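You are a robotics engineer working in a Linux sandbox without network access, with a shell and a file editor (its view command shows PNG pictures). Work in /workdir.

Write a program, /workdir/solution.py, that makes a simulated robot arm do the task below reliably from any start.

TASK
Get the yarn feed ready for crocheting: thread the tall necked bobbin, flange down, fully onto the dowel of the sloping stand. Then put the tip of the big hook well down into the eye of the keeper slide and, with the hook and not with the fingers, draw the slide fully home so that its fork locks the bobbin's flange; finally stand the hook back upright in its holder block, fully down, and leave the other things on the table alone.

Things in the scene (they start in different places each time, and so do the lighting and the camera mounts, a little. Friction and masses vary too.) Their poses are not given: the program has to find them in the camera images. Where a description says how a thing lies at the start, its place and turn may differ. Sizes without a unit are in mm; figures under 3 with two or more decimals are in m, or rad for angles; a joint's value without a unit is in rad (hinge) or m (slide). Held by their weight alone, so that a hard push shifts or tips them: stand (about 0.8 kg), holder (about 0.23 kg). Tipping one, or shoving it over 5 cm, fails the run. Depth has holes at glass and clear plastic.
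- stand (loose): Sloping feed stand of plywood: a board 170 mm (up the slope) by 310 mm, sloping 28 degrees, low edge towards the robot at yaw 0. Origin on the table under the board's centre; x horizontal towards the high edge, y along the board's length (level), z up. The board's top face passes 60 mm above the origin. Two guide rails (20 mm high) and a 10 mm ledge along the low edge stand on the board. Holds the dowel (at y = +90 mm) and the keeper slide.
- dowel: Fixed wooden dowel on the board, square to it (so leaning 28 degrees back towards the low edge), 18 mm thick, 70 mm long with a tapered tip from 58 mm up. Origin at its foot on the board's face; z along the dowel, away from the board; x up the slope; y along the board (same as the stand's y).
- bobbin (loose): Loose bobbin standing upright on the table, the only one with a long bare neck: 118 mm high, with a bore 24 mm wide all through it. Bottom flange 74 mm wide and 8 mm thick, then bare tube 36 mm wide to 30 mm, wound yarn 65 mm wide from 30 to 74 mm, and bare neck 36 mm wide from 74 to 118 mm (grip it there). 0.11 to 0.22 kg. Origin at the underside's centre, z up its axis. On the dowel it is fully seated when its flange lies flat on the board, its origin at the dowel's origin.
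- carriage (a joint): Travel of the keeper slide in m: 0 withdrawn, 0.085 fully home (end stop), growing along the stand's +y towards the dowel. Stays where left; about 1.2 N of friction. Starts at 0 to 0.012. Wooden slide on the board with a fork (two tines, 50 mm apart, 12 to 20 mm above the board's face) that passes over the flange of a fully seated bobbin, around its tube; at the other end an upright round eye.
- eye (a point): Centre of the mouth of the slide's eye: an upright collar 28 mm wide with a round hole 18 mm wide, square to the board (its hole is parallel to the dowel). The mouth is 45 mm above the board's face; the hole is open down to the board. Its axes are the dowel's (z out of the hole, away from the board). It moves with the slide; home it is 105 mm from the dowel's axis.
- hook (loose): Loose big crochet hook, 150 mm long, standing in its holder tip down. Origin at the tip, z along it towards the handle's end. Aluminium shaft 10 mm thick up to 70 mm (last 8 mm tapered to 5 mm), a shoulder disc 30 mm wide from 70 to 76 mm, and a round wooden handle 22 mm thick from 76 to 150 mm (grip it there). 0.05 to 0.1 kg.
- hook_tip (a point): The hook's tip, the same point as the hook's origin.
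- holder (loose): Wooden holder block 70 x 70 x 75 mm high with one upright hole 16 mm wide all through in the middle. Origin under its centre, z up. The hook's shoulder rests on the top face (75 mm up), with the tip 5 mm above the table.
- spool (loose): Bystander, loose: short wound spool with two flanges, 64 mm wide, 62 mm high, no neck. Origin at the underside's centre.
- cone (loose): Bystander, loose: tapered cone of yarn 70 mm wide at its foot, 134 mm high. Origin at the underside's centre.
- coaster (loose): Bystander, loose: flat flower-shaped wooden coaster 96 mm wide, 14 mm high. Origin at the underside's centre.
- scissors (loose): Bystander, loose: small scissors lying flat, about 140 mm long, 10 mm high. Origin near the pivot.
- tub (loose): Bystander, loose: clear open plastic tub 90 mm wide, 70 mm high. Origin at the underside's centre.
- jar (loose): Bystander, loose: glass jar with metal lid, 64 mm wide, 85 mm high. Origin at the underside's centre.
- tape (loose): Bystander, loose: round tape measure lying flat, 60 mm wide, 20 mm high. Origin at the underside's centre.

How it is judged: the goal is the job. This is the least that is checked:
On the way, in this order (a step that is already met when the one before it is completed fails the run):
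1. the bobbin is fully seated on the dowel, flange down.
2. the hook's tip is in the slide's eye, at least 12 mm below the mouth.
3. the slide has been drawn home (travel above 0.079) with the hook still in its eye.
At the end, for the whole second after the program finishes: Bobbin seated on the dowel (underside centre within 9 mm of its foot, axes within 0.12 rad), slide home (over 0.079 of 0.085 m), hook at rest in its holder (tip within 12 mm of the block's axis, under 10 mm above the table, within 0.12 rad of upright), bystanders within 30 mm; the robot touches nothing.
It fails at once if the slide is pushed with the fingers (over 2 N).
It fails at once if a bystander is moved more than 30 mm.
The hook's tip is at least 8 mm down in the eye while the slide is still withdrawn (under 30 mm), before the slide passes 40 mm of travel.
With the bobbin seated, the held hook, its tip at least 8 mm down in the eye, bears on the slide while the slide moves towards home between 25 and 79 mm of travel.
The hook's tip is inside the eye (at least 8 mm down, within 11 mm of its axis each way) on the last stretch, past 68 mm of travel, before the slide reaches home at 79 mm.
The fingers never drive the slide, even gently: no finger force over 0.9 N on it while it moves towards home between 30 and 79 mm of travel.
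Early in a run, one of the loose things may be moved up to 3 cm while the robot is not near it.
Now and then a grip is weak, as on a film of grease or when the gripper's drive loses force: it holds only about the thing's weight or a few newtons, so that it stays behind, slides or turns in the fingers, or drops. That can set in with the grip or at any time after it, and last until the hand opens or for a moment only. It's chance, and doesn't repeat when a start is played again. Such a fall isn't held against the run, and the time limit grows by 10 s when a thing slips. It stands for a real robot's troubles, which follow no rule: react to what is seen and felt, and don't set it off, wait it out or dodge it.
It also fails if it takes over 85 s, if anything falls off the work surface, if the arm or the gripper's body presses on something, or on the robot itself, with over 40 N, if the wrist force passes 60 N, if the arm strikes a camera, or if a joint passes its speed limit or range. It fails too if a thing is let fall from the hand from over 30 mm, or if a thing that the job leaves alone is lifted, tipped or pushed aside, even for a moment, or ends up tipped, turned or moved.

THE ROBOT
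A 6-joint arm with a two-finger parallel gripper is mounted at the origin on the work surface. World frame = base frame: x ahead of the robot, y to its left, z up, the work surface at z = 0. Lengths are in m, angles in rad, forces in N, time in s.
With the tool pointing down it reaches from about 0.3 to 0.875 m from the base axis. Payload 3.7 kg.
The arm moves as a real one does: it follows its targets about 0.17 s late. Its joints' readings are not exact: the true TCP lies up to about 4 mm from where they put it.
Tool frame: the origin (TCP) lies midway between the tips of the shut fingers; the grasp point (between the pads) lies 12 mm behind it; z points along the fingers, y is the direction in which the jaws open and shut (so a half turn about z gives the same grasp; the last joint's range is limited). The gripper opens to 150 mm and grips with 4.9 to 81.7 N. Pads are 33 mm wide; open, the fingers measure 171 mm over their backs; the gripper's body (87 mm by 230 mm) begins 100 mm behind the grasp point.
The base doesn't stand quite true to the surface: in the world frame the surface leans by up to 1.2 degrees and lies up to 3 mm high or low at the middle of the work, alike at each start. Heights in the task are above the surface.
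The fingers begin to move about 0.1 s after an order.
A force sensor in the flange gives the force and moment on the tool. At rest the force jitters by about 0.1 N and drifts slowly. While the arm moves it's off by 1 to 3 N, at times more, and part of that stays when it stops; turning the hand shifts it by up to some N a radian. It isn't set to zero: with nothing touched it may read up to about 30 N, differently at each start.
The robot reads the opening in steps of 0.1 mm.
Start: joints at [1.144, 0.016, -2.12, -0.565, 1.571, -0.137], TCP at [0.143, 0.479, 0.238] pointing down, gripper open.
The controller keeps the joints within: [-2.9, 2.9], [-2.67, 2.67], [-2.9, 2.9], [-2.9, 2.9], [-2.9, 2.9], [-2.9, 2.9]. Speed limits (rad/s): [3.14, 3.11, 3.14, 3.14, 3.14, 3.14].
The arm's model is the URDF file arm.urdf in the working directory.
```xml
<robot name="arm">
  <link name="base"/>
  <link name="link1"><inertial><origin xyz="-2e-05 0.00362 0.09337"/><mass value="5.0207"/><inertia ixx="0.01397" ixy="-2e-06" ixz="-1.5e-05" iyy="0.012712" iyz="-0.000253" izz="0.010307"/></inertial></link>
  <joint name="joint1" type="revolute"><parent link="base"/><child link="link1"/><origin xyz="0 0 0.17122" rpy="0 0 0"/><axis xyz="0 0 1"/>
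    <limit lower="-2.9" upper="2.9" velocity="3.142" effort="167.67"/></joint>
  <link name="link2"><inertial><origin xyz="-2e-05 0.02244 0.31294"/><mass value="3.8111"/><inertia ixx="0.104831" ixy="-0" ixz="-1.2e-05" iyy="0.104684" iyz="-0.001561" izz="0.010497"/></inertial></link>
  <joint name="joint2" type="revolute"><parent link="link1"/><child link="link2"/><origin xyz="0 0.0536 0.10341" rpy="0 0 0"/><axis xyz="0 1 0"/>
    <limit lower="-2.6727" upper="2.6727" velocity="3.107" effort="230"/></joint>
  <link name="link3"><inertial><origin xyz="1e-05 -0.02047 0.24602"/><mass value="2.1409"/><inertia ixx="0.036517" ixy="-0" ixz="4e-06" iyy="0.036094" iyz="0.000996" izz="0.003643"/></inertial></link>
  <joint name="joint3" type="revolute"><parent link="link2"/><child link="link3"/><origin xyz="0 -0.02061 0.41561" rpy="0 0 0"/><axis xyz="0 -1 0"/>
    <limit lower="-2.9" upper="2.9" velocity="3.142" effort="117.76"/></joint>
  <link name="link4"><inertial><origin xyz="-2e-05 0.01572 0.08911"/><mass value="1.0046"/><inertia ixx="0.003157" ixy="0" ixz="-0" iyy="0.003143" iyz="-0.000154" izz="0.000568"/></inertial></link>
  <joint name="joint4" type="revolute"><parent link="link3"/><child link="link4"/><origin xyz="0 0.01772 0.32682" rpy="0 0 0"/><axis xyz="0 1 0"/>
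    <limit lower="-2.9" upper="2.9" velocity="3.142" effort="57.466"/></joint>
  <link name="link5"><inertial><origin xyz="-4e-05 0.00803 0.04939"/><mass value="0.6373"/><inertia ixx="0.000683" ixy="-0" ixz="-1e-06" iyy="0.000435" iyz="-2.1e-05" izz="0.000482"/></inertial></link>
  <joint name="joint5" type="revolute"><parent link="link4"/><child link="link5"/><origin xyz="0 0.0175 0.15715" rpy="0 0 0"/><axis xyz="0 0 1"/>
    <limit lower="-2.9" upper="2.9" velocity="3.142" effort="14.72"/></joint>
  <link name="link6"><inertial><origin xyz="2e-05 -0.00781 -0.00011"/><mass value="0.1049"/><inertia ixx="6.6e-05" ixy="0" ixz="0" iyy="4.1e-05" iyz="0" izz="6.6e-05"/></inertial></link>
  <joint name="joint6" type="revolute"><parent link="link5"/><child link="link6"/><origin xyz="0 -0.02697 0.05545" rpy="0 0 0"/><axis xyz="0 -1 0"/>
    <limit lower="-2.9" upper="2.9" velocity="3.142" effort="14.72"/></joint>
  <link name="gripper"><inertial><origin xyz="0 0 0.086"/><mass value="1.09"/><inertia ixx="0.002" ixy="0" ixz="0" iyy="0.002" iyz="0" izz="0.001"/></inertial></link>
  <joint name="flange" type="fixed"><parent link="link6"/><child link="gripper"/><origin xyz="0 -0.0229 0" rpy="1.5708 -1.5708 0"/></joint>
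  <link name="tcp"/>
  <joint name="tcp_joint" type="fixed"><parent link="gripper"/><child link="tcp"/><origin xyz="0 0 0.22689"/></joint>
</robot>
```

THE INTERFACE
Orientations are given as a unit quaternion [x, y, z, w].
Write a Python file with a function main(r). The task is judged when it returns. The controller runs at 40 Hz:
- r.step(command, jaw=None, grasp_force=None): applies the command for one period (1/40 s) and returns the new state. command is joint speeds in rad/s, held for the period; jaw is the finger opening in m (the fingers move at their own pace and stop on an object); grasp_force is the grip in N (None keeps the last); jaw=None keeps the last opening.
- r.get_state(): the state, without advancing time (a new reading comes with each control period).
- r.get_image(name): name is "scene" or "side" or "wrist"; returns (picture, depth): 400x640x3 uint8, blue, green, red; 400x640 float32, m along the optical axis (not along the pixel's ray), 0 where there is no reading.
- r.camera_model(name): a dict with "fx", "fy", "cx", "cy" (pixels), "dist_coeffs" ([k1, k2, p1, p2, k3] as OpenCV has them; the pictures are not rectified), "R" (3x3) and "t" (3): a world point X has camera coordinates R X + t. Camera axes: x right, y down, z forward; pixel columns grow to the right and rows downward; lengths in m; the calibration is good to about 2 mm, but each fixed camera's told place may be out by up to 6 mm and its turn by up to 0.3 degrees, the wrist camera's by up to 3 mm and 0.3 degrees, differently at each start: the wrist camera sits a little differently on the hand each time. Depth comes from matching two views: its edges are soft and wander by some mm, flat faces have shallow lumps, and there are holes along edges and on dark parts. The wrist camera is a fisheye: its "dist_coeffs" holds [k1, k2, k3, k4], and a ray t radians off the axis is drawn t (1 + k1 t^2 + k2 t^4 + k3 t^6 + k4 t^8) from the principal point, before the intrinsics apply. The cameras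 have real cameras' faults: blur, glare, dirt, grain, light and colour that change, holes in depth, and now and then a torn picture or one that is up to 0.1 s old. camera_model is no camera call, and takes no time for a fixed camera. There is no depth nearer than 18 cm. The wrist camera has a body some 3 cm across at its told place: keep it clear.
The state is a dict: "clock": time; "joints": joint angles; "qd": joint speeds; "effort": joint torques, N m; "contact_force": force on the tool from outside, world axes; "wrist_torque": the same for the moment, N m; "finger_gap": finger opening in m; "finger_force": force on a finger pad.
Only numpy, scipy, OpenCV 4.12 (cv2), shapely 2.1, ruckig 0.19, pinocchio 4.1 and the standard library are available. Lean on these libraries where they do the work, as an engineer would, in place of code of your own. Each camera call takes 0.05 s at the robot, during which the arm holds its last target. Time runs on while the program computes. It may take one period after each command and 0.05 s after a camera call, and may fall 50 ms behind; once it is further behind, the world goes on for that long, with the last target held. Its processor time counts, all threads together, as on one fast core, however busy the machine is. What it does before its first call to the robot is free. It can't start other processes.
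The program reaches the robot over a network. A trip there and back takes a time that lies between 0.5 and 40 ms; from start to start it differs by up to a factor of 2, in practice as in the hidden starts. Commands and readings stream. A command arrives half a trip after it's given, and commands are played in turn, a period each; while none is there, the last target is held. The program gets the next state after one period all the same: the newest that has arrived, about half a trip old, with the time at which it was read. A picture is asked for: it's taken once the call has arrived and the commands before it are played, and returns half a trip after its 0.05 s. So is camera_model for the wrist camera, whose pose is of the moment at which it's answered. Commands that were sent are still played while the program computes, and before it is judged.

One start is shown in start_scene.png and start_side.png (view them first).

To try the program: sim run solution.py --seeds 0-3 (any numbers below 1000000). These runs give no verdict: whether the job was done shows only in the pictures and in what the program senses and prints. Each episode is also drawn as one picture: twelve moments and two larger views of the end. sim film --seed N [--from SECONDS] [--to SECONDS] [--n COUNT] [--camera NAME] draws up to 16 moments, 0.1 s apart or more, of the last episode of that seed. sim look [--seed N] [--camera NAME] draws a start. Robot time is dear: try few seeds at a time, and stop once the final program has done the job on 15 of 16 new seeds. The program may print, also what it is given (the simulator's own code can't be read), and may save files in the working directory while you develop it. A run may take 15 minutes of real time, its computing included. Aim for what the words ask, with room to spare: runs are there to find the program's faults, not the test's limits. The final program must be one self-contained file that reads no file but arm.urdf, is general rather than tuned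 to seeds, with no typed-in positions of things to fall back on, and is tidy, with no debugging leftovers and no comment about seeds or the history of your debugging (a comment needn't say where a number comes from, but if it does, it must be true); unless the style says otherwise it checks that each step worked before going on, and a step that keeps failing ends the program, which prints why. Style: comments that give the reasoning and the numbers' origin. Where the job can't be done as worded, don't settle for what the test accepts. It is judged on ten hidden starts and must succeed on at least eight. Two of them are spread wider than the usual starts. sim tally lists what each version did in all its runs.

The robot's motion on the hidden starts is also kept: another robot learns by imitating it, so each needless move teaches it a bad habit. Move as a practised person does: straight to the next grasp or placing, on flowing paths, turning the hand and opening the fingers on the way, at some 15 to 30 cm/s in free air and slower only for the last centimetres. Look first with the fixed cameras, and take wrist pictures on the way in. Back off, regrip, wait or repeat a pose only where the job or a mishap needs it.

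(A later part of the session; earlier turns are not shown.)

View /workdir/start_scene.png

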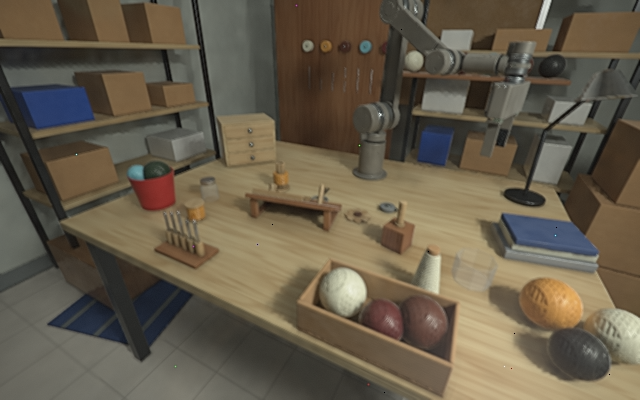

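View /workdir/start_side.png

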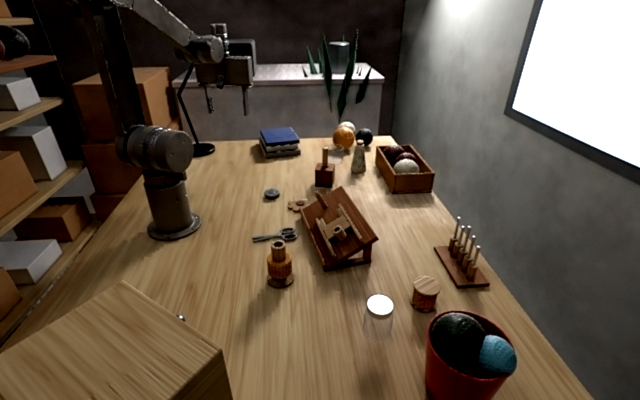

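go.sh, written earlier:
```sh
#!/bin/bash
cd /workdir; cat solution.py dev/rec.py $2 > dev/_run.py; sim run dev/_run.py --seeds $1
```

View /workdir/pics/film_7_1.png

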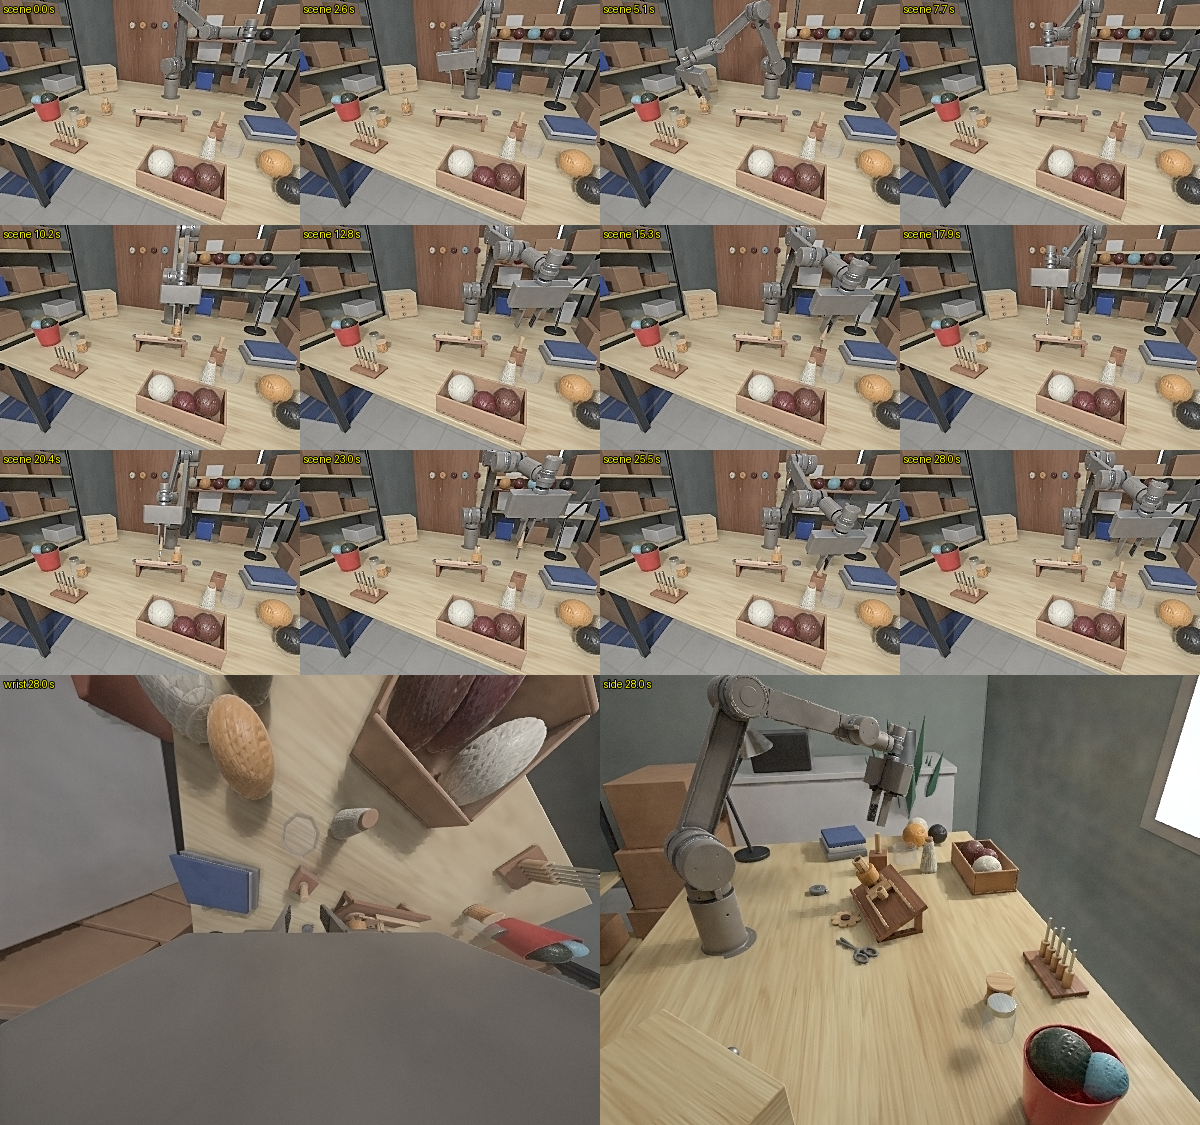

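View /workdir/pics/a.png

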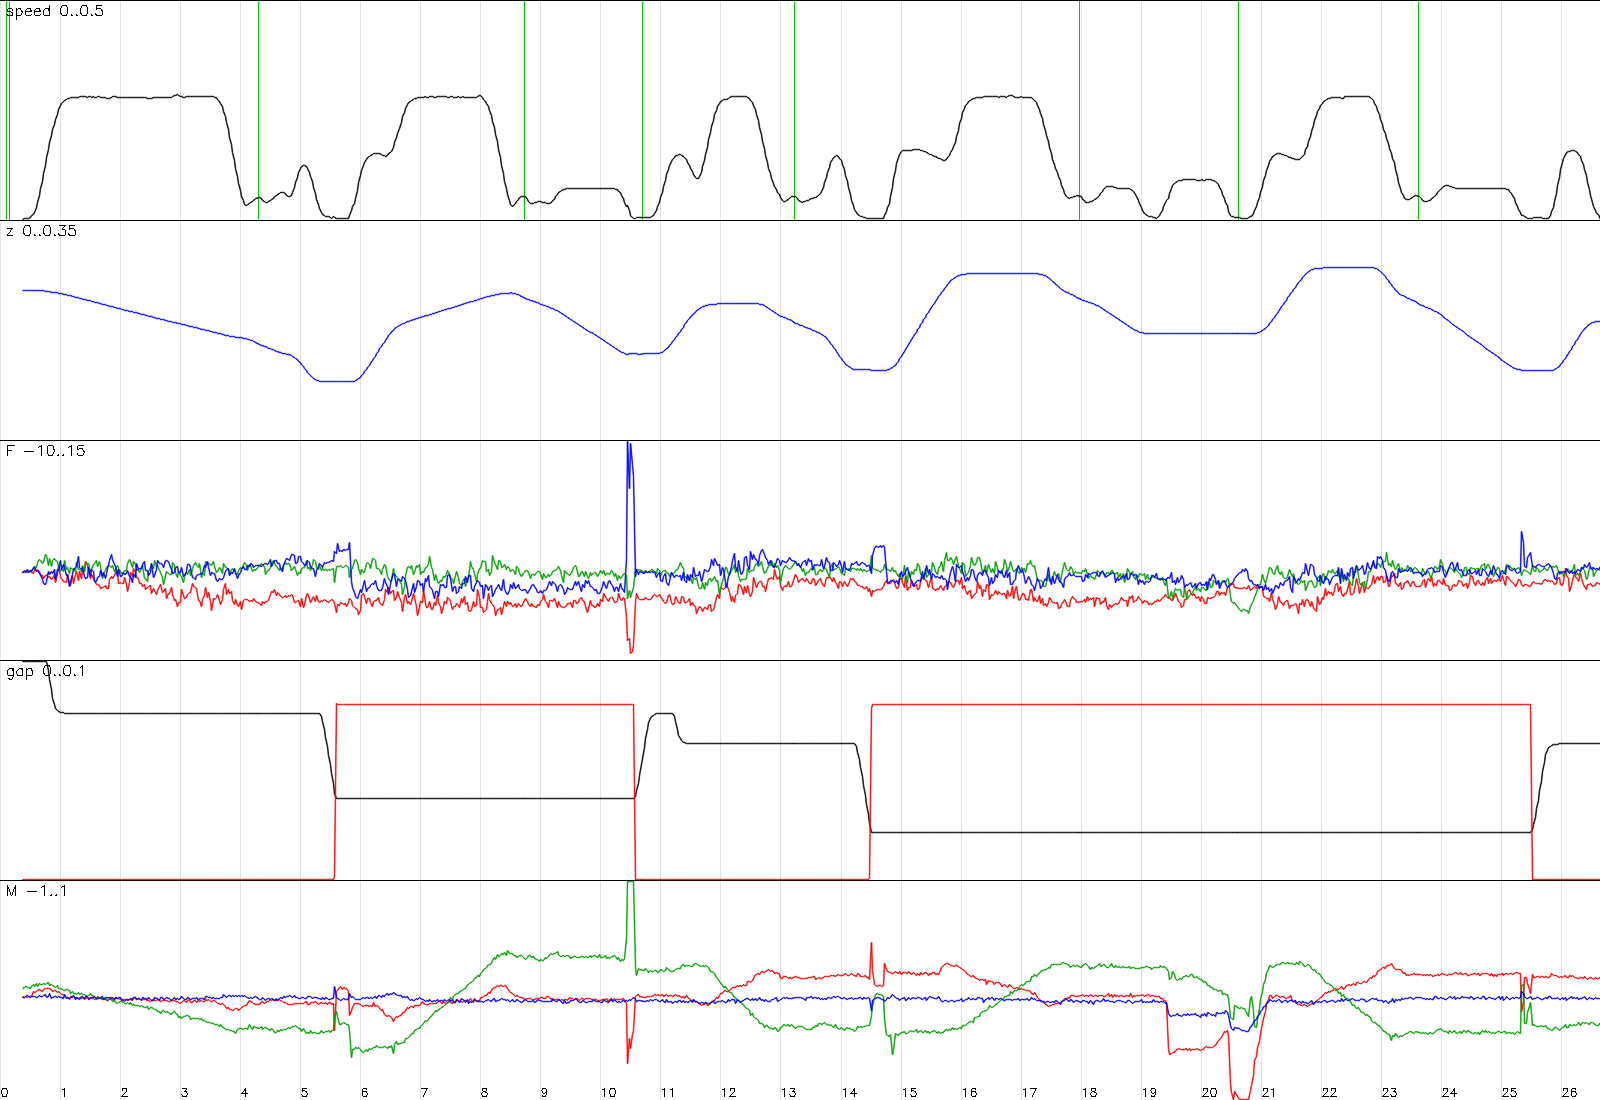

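```bash
cd /workdir; dev/go.sh 2-7 2>&1 | cut -c1-150
```

```text
seed 2: ran (29.12 s, 0.36 s of it while the program computed)
  peaks (forces smoothed over 0.04 s; joint_speed as a share of its limit): {'wrist_N': 3.52, 'joint_speed': 0.31}
  printed:
    file data/run_2145953.pkl
    DBG survey stand 0.52
    DBG survey bobbin [0.5, 0.51, 0.81]
    DBG survey holder [0.15, 0.25, 0.81]
    DBG pick bobbin [-2. 20.] [ 0.549 -0.34  -0.002]
    DBG travel 0.0136 0.238 0.163 0.163
    DBG  see bobbin 0.44 [-5.2 -2.9  4.1]
    DBG correction 3.3 0.42 t 4.4417
    DBG grip 0.0368 40.136307404425224 t 5.6167
    DBG travel 0.0024 0.131 0.231 0.237
    DBG  held bobbin 0.47 [-1.2  0.4 -0.9] [ 0.4 -0.3]
    DBG  see stand 0.41 [ 2.7 30.2  1.4]
    DBG  travel 9.0
    DBG correction 30.6 0.37 t 8.4167
    DBG  held bobbin 0.46 [ 0.1  0.3 -0. ] [-0.1 -0.1]
    DBG  see stand 0.41 [0.7 1.2 0.3]
    DBG  travel 7.4
    DBG correction 1.3 0.0 t 9.3667
    DBG press left 0.9 [-1.6 -0.1  5.6] t 11.05
    DBG  see bobbin 0.44 [-2.3 -0.1 -1.6]
    DBG seated [[1.3, 2.8, 1000.0], [-2.4, -0.6, 0.0]]
    DBG pick hook [13. 20.] [0.497 0.369 0.002]
    DBG travel 0.001 0.19 0.19 0.198
    DBG  see holder 0.66 [-4.7 -4.2  1.9]
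    DBG  see hook 0.61 [ 0.8 -1.5 -0.5]
    DBG correction 6.6 0.4 t 13.75
    DBG grip 0.021500000000000002 39.82402324676514 t 14.975
    DBG travel 0.001 0.215 0.315 0.234
    DBG  held hook 0.55 [-2.1  0.2 -0.4] [ 1.  -0.2]
    DBG  see stand 0.44 [-0.8  2.7 -1.4]
    DBG  travel 6.1
    DBG correction 2.3 0.37 t 18.8583
    DBG press left 0.7 [ 0.   0.2 -0.6] t 19.9583
    DBG press left 1.4 [-1.1 -3.7  1.4] t 21.3583
    DBG  see stand 0.47 [0.5 1.4 0.9]
    DBG  travel 82.2
    DBG  held hook 0.53 [ 0.3  0.2 -0.3] [-0.1 -0.2]
    DBG travel 0.001 0.223 0.298 0.226
    DBG  held hook 0.54 [-0.5 -0.3 -0. ] [0.2 0.3]
    DBG  see holder 0.72 [-0.  -0.3  0. ]
    DBG correction 0.5 0.4 t 24.7083
    DBG press left 0.7 [-0.2  0.1 -0.2] t 26.4583
    DBG  see holder 0.64 [-0.4 -1.  -0.1]
    DBG  see hook 0.61 [ 1.3  0.2 -0.8]
    DBG stowed [[-10.6, -1.3, 999.9], [1.8, 1.3, 4.6]]
    Done: bobbin seated, slide home, hook back in its holder.
seed 3: ran (25.51 s, 0.32 s of it while the program computed)
  peaks (forces smoothed over 0.04 s; joint_speed as a share of its limit): {'wrist_N': 3.73, 'joint_speed': 0.43}
  printed:
    file data/run_2145952.pkl
    DBG survey stand 0.46
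    DBG survey bobbin [0.5, 0.51, 0.81]
    DBG survey holder [0.17, 0.2, 0.84]
    DBG pick bobbin [15. 20.] [ 0.477  0.249 -0.007]
    DBG travel 0.0147 0.238 0.158 0.158
    DBG  see bobbin 0.42 [-4.4 -3.9  7.2]
    DBG correction 4.9 0.42 t 2.6667
    DBG grip 0.0366 40.1923022363917 t 3.8417
    DBG travel 0.001 0.129 0.154 0.232
    DBG  held bobbin 0.45 [-2.2  1.  -0.4] [ 1.2 -0.3]
    DBG  see stand 0.41 [-4.6 -1.9  5.8]
    DBG  travel 1.6
    DBG correction 4.4 0.37 t 5.7417
    DBG press left 0.9 [-1.3 -0.9  2.1] t 7.5417
    DBG  see bobbin 0.42 [-2.7 -0.5 -2. ]
    DBG seated [[2.1, 2.1, 1000.0], [-2.8, -0.4, -0.2]]
    DBG pick hook [73. 20.] [ 0.523 -0.397  0.004]
    DBG travel 0.001 0.189 0.189 0.201
    DBG  see holder 0.64 [-4.6  2.3  5.3]
    DBG  see hook 0.59 [ 0.2 -1.1 -0.5]
    DBG correction 4.2 0.4 t 10.9417
    DBG grip 0.021500000000000002 39.32151138782501 t 12.1667
    DBG travel 0.001 0.22 0.27 0.233
    DBG  held hook 0.53 [ 1.1  1.  -0.8] [-0.3 -0.2]
    DBG  see stand 0.43 [-2.3  2.6 -0.2]
    DBG  travel -0.6
    DBG correction 2.5 0.37 t 15.2917
    DBG press left 0.6 [-0.2 -0.3 -0.2] t 16.3917
    DBG press left 1.5 [ 0.7 -3.   0.2] t 17.8667
    DBG  see stand 0.48 [ 1.  -3.3  0.1]
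    DBG  travel 86.0
    DBG  held hook 0.55 [ 0.5  0.4 -0.2] [-0.2 -0.3]
    DBG travel 0.001 0.224 0.274 0.232
    DBG  held hook 0.56 [-0.2 -0.1  0.1] [ 0.1 -0. ]
    DBG  see holder 0.72 [-0.6 -0.1 -0.1]
    DBG correction 0.5 0.4 t 21.1
    DBG press left 0.7 [ 0.1  0.3 -0.2] t 22.85
    DBG  see holder 0.64 [0.3 0.4 0. ]
    DBG  see hook 0.61 [ 1.7 -1.2 -0.5]
    DBG stowed [[-25.2, 4.3, 999.7], [1.6, -1.6, 4.8]]
    Done: bobbin seated, slide home, hook back in its holder.
seed 4: ran (24.01 s, 0.32 s of it while the program computed)
  peaks (forces smoothed over 0.04 s; joint_speed as a share of its limit): {'wrist_N': 2.94, 'joint_speed': 0.27}
  printed:
    file data/run_2145954.pkl
    DBG survey stand 0.56
    DBG survey bobbin [0.49, 0.49, 0.79]
    DBG survey holder [0.19, 0.24, 0.82]
    DBG pick bobbin [16. 20.] [0.448 0.417 0.   ]
    DBG travel 0.0157 0.238 0.165 0.165
    DBG  see bobbin 0.45 [-0.2 -2.9 -4.5]
    DBG correction 3.1 0.42 t 2.3333
    DBG grip 0.0368 40.154013928540735 t 3.5083
    DBG travel 0.0098 0.124 0.124 0.238
    DBG  held bobbin 0.46 [-0.5  0.8 -0.7] [-0.1 -0.1]
    DBG  see stand 0.4 [-2.7  7.8 -3.8]
    DBG  travel 5.5
    DBG correction 8.4 0.37 t 5.8833
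    DBG press left 0.7 [-0.9  0.   1.5] t 7.6583
    DBG  see bobbin 0.44 [-1.2 -0.2 -1.1]
    DBG seated [[-3.9, -2.0, 1000.0], [-1.3, -0.4, -0.2]]
    DBG pick hook [-24.  20.] [ 0.426 -0.333  0.009]
    DBG travel 0.001 0.186 0.186 0.205
    DBG  see holder 0.6 [ 0.9  3.7 -2.9]
    DBG  see hook 0.6 [ 0.1  1.1 -0.2]
    DBG correction 4.2 0.4 t 10.7833
    DBG grip 0.021500000000000002 40.03632187843323 t 12.0083
    DBG travel 0.001 0.217 0.217 0.23
    DBG  held hook 0.54 [-0.1  0.7 -0.2] [-0.  -0.2]
    DBG  see stand 0.44 [-2.3  0.7 -0.8]
    DBG  travel 7.2
    DBG correction 3.0 0.37 t 14.5083
    DBG press left 0.6 [ 0.1  0.1 -0.5] t 15.6083
    DBG press left 1.3 [-0.8 -3.3  1.2] t 16.9833
    DBG  see stand 0.48 [ 1.1 -0.7  0.6]
    DBG  travel 86.0
    DBG  held hook 0.56 [ 0.6 -0.2 -0.4] [-0.3  0. ]
    DBG travel 0.001 0.22 0.22 0.228
    DBG  held hook 0.5 [-0.4 -0.1 -0.4] [0.2 0. ]
    DBG  see holder 0.71 [0.2 0.1 0.2]
    DBG correction 0.2 0.4 t 19.5833
    DBG press left 0.7 [-0.1 -0.4 -0.1] t 21.3333
    DBG  see holder 0.63 [-0.7  1.9  0.4]
    DBG  see hook 0.62 [-1.1  1.  -0.2]
    DBG stowed [[4.3, -0.3, 1000.0], [-0.1, -0.9, 4.6]]
    Done: bobbin seated, slide home, hook back in its holder.
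seed 5: ran (24.37 s, 0.38 s of it while the program computed)
  peaks (forces smoothed over 0.04 s; joint_speed as a share of its limit): {'wrist_N': 4.12, 'joint_speed': 0.48}
  printed:
    file data/run_2145954.pkl
    DBG survey stand 0.52
    DBG survey bobbin [0.49, 0.54, 0.78]
    DBG survey holder [0.18, 0.19, 0.84]
    DBG pick bobbin [19. 20.] [0.412 0.421 0.002]
    DBG travel 0.0157 0.238 0.167 0.167
    DBG  see bobbin 0.42 [-2.  0. -6.]
    DBG correction 0.6 0.42 t 2.2083
    DBG grip 0.0357 40.74798882007599 t 3.3833
    DBG travel 0.0113 0.125 0.125 0.241
    DBG  held bobbin 0.41 [12.7 -0.4 -0.5] [0.3 0. ]
    DBG  see stand 0.36 [-2.6  1.7 -5.5]
    DBG  travel 2.3
    DBG correction 20.9 0.35 t 5.9583
    DBG  held bobbin 0.43 [ 0.2 -0.1 -0. ] [-0.2  0. ]
    DBG  see stand 0.41 [-0.1  1.2 -0. ]
    DBG  travel 0.7
    DBG correction 1.6 0.0 t 6.8333
    DBG press left 1.0 [-3.2  0.   5.8] t 8.5083
    DBG  see bobbin 0.44 [-1.5  0.3 -1.3]
    DBG seated [[-4.0, -1.0, 1000.0], [-1.5, 0.0, 0.0]]
    DBG pick hook [-16.  20.] [ 0.606 -0.296  0.009]
    DBG travel 0.001 0.181 0.206 0.206
    DBG  see holder 0.64 [-2.6  1.2 -5.8]
    DBG  see hook 0.62 [ 0.3 -2.1 -0.1]
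    DBG correction 2.6 0.4 t 11.5333
    DBG grip 0.021500000000000002 39.85372602939606 t 12.7583
    DBG travel 0.001 0.215 0.215 0.232
    DBG  held hook 0.56 [-1.6  0.3 -0.7] [ 0.6 -0.2]
    DBG  see stand 0.41 [-1.3  3.6 -0.9]
    DBG  travel -1.3
    DBG correction 1.8 0.35 t 15.0583
    DBG press left 0.6 [-0.1 -0.2 -0.4] t 16.1333
    DBG press left 1.4 [ 0.2 -3.1  0. ] t 17.6083
    DBG  see stand 0.47 [ 0.7 -1.1  0.8]
    DBG  travel 84.1
    DBG  held hook 0.54 [ 0.5 -0.9  0.1] [-0.2  0.3]
    DBG travel 0.0007 0.222 0.222 0.226
    DBG  held hook 0.53 [-0.7  0.9 -0.1] [ 0.3 -0.4]
    DBG  see holder 0.74 [ 0.3 -0.7 -0. ]
    DBG correction 0.9 0.4 t 19.9417
    DBG press left 0.7 [0.  0.3 0.5] t 21.6917
    DBG  see holder 0.64 [0.2 0.7 0. ]
    DBG  see hook 0.62 [ 2.  -0.1 -0.3]
    DBG stowed [[-17.8, -3.5, 999.8], [2.0, -0.8, 4.9]]
    Done: bobbin seated, slide home, hook back in its holder.
seed 6: ran (27.98 s, 0.23 s of it while the program computed)
  peaks (forces smoothed over 0.04 s; joint_speed as a share of its limit): {'wrist_N': 3.91, 'joint_speed': 0.32}
  printed:
    file data/run_2146228.pkl
    DBG survey stand 0.56
    DBG survey bobbin [0.49, 0.51, 0.79]
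    DBG survey holder [0.17, 0.21, 0.84]
    DBG pick bobbin [-16.  20.] [ 0.449 -0.237  0.005]
    DBG travel 0.0145 0.238 0.17 0.17
    DBG  see bobbin 0.47 [-9.7  0.4  0. ]
    DBG correction 7.3 0.42 t 3.95
    DBG grip 0.0364 40.246228905966746 t 5.125
    DBG travel 0.001 0.134 0.134 0.24
    DBG  held bobbin 0.41 [-15.9   0.1  -0.8] [ 1.1 -0.3]
    DBG  see stand 0.42 [-11.7   5.9  -1.8]
    DBG  travel 13.2
    DBG correction 2.9 0.35 t 7.3583
    DBG press left 1.0 [-0.8  0.3  2.5] t 9.1083
    DBG  see bobbin 0.45 [-2.5 -0.4 -1.7]
    DBG seated [[0.6, 4.1, 1000.0], [-2.2, -0.5, 0.0]]
    DBG pick hook [16. 20.] [0.567 0.406 0.004]
    DBG travel 0.001 0.197 0.222 0.201
    DBG  see holder 0.51 [-7.8 -0.1 -0. ]
    DBG  see hook 0.6 [-0.6 -0.2 -0.4]
    DBG correction 7.0 0.4 t 12.3333
    DBG grip 0.021500000000000002 40.04059553146362 t 13.5583
    DBG travel 0.001 0.216 0.316 0.234
    DBG  held hook 0.55 [-0.9  1.  -0.9] [ 0.4 -0.9]
    DBG  see stand 0.43 [-2.1  1.9  0. ]
    DBG  travel 12.5
    DBG correction 1.9 0.37 t 17.6333
    DBG press left 0.4 [ 0.3 -0.3  0.6] t 18.7333
    DBG press left 0.6 [ 0.6 -1.   0.3] t 20.0583
    DBG  see stand 0.47 [ 1.1 -1.3  0.3]
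    DBG  travel 86.0
    DBG  held hook 0.54 [ 1.1 -0.  -0.3] [-0.4  0. ]
    DBG travel 0.001 0.226 0.301 0.227
    DBG  held hook 0.55 [-0.9 -0.6  0.1] [0.4 0.4]
    DBG  see holder 0.6 [-0.4 -0.1 -0.1]
    DBG correction 0.7 0.4 t 23.6333
    DBG press left 0.7 [0.3 0.6 0.1] t 25.3833
    DBG  see holder 0.48 [0.3 0.2 0.1]
    DBG  see hook 0.61 [ 0.3 -0.5 -0.5]
    DBG stowed [[5.6, 6.7, 1000.0], [-0.4, -0.4, 4.7]]
    Done: bobbin seated, slide home, hook back in its holder.
seed 7: ran (27.83 s, 0.22 s of it while the program computed)
  peaks (forces smoothed over 0.04 s; joint_speed as a share of its limit): {'wrist_N': 4.12, 'joint_speed': 0.35}
  printed:
    file data/run_2146237.pkl
    DBG survey stand 0.66
    DBG survey bobbin [0.47, 0.52, 0.8]
    DBG survey holder [0.16, 0.22, 0.81]
    DBG pick bobbin [-25.  20.] [ 0.551 -0.448  0.003]
    DBG travel 0.0137 0.238 0.167 0.167
    DBG  see bobbin 0.46 [ 2.8  1.2 -0.2]
    DBG correction 4.3 0.4 t 4.8
    DBG grip 0.0368 40.157597536056 t 5.95
    DBG travel 0.001 0.131 0.256 0.237
    DBG  held bobbin 0.46 [-1.4  1.3 -0.5] [ 0.9 -0.2]
    DBG  see stand 0.45 [24.2  6.7 -1.5]
    DBG  travel 5.4
    DBG correction 14.4 0.37 t 9.375
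    DBG press left 1.1 [-2.1 -0.9  3.6] t 11.25
    DBG  see bobbin 0.44 [-2.1  0.3 -1.6]
    DBG seated [[2.4, 0.1, 1000.0], [-1.7, 0.1, 0.1]]
    DBG pick hook [11. 20.] [0.554 0.296 0.003]
    DBG travel 0.001 0.186 0.186 0.2
    DBG  see holder 0.63 [ 0.5 -1.2 -0.4]
    DBG  see hook 0.61 [-1.  -1.1 -0.2]
    DBG correction 1.6 0.4 t 13.675
    DBG grip 0.021500000000000002 40.06202280521393 t 14.9
    DBG travel 0.001 0.214 0.214 0.232
    DBG  held hook 0.56 [ 0.3  1.  -0.6] [ 0.  -0.1]
    DBG  see stand 0.44 [-2.2  2.4 -0.8]
    DBG  travel 4.0
    DBG correction 3.2 0.35 t 17.975
    DBG press left 0.6 [-0.3 -0.9 -0.8] t 19.05
    DBG press left 0.9 [-0.4 -2.3  1. ] t 20.475
    DBG  see stand 0.47 [ 1.1 -0.6  0.8]
    DBG  travel 84.7
    DBG  held hook 0.55 [ 0.6 -0.  -0.2] [-0.4  0.1]
    DBG travel 0.001 0.221 0.296 0.225
    DBG  held hook 0.55 [-0.4  0.3  0.1] [ 0.2 -0.2]
    DBG  see holder 0.73 [ 0.  -0.3 -0.1]
    DBG correction 0.2 0.4 t 23.475
    DBG press left 0.7 [0.4 0.2 0.7] t 25.225
    DBG  see holder 0.65 [0.3 0.4 0.1]
    DBG  see hook 0.63 [-0.3  0.3 -0.3]
    DBG stowed [[-2.8, -3.2, 1000.0], [-0.1, 0.5, 4.9]]
    Done: bobbin seated, slide home, hook back in its holder.
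seed 2 drawn, picture: /workdir/pics/film_13_2.png
seed 3 drawn, picture: /workdir/pics/film_13_3.png
seed 4 drawn, picture: /workdir/pics/film_13_4.png
seed 5 drawn, picture: /workdir/pics/film_13_5.png
seed 6 drawn, picture: /workdir/pics/film_13_6.png
seed 7 drawn, picture: /workdir/pics/film_13_7.png
6 run
```

```bash
cd /workdir; sim film --seed 5 --from 1.9 --to 4.2 --n 12 --camera wrist; sim film --seed 6 --from 3.7 --to 6 --n 12 --camera side
```

```text
picture: /workdir/pics/part_1_5.png
picture: /workdir/pics/part_2_6.png
```

View /workdir/pics/part_1_5.png

View /workdir/pics/part_2_6.png

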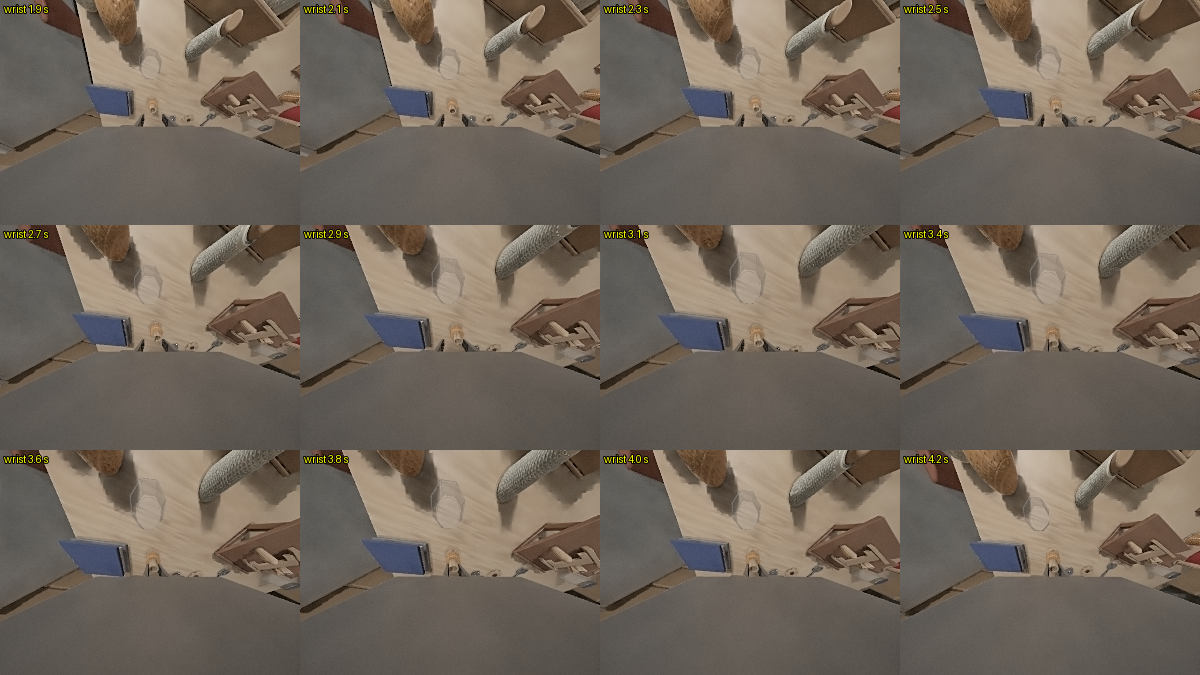

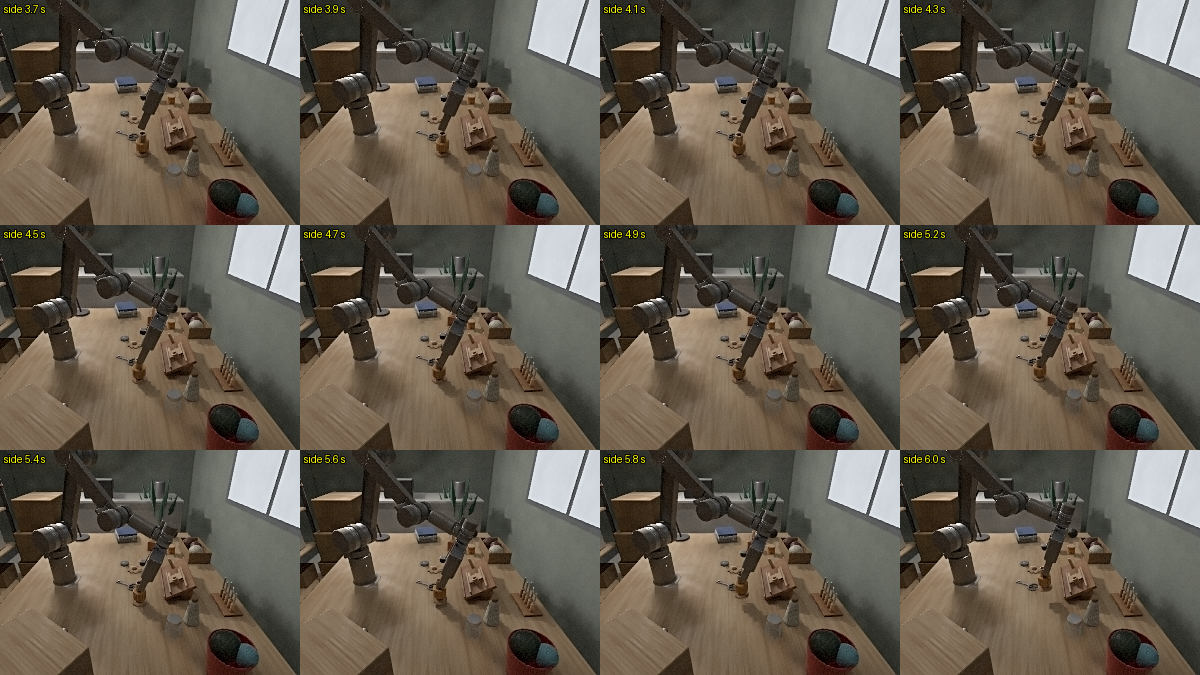

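```bash
cd /workdir; for s in 1 2 7; do sim film --seed $s --from 0.5 --to 8 --n 16 --camera side; done; python3 - <<'E'
import cv2,glob,numpy as np
out=[]
for f in sorted(glob.glob('pics/part_[345]_*.png')):
    im=cv2.imread(f);print(f,im.shape);H=im.shape[0]//4;W=im.shape[1]//4
    fr=[im[i*H:(i+1)*H,j*W:(j+1)*W] for i in range(4) for j in range(4)]
    t=[cv2.resize(np.clip(cv2.absdiff(x,fr[0]).astype(int)*3+x//3,0,255).astype(np.uint8)[95:185,115:215],None,fx=2,fy=2) for x in fr]
    out+= [np.hstack(t[:8]),np.hstack(t[8:])]
cv2.imwrite('pics/a.png',np.vstack(out))
E
```

View /workdir/pics/a.png

```text
picture: /workdir/pics/part_3_1.png
picture: /workdir/pics/part_4_2.png
picture: /workdir/pics/part_5_7.png
pics/part_3_1.png (900, 1200, 3)
pics/part_4_2.png (900, 1200, 3)
pics/part_5_7.png (900, 1200, 3)
```

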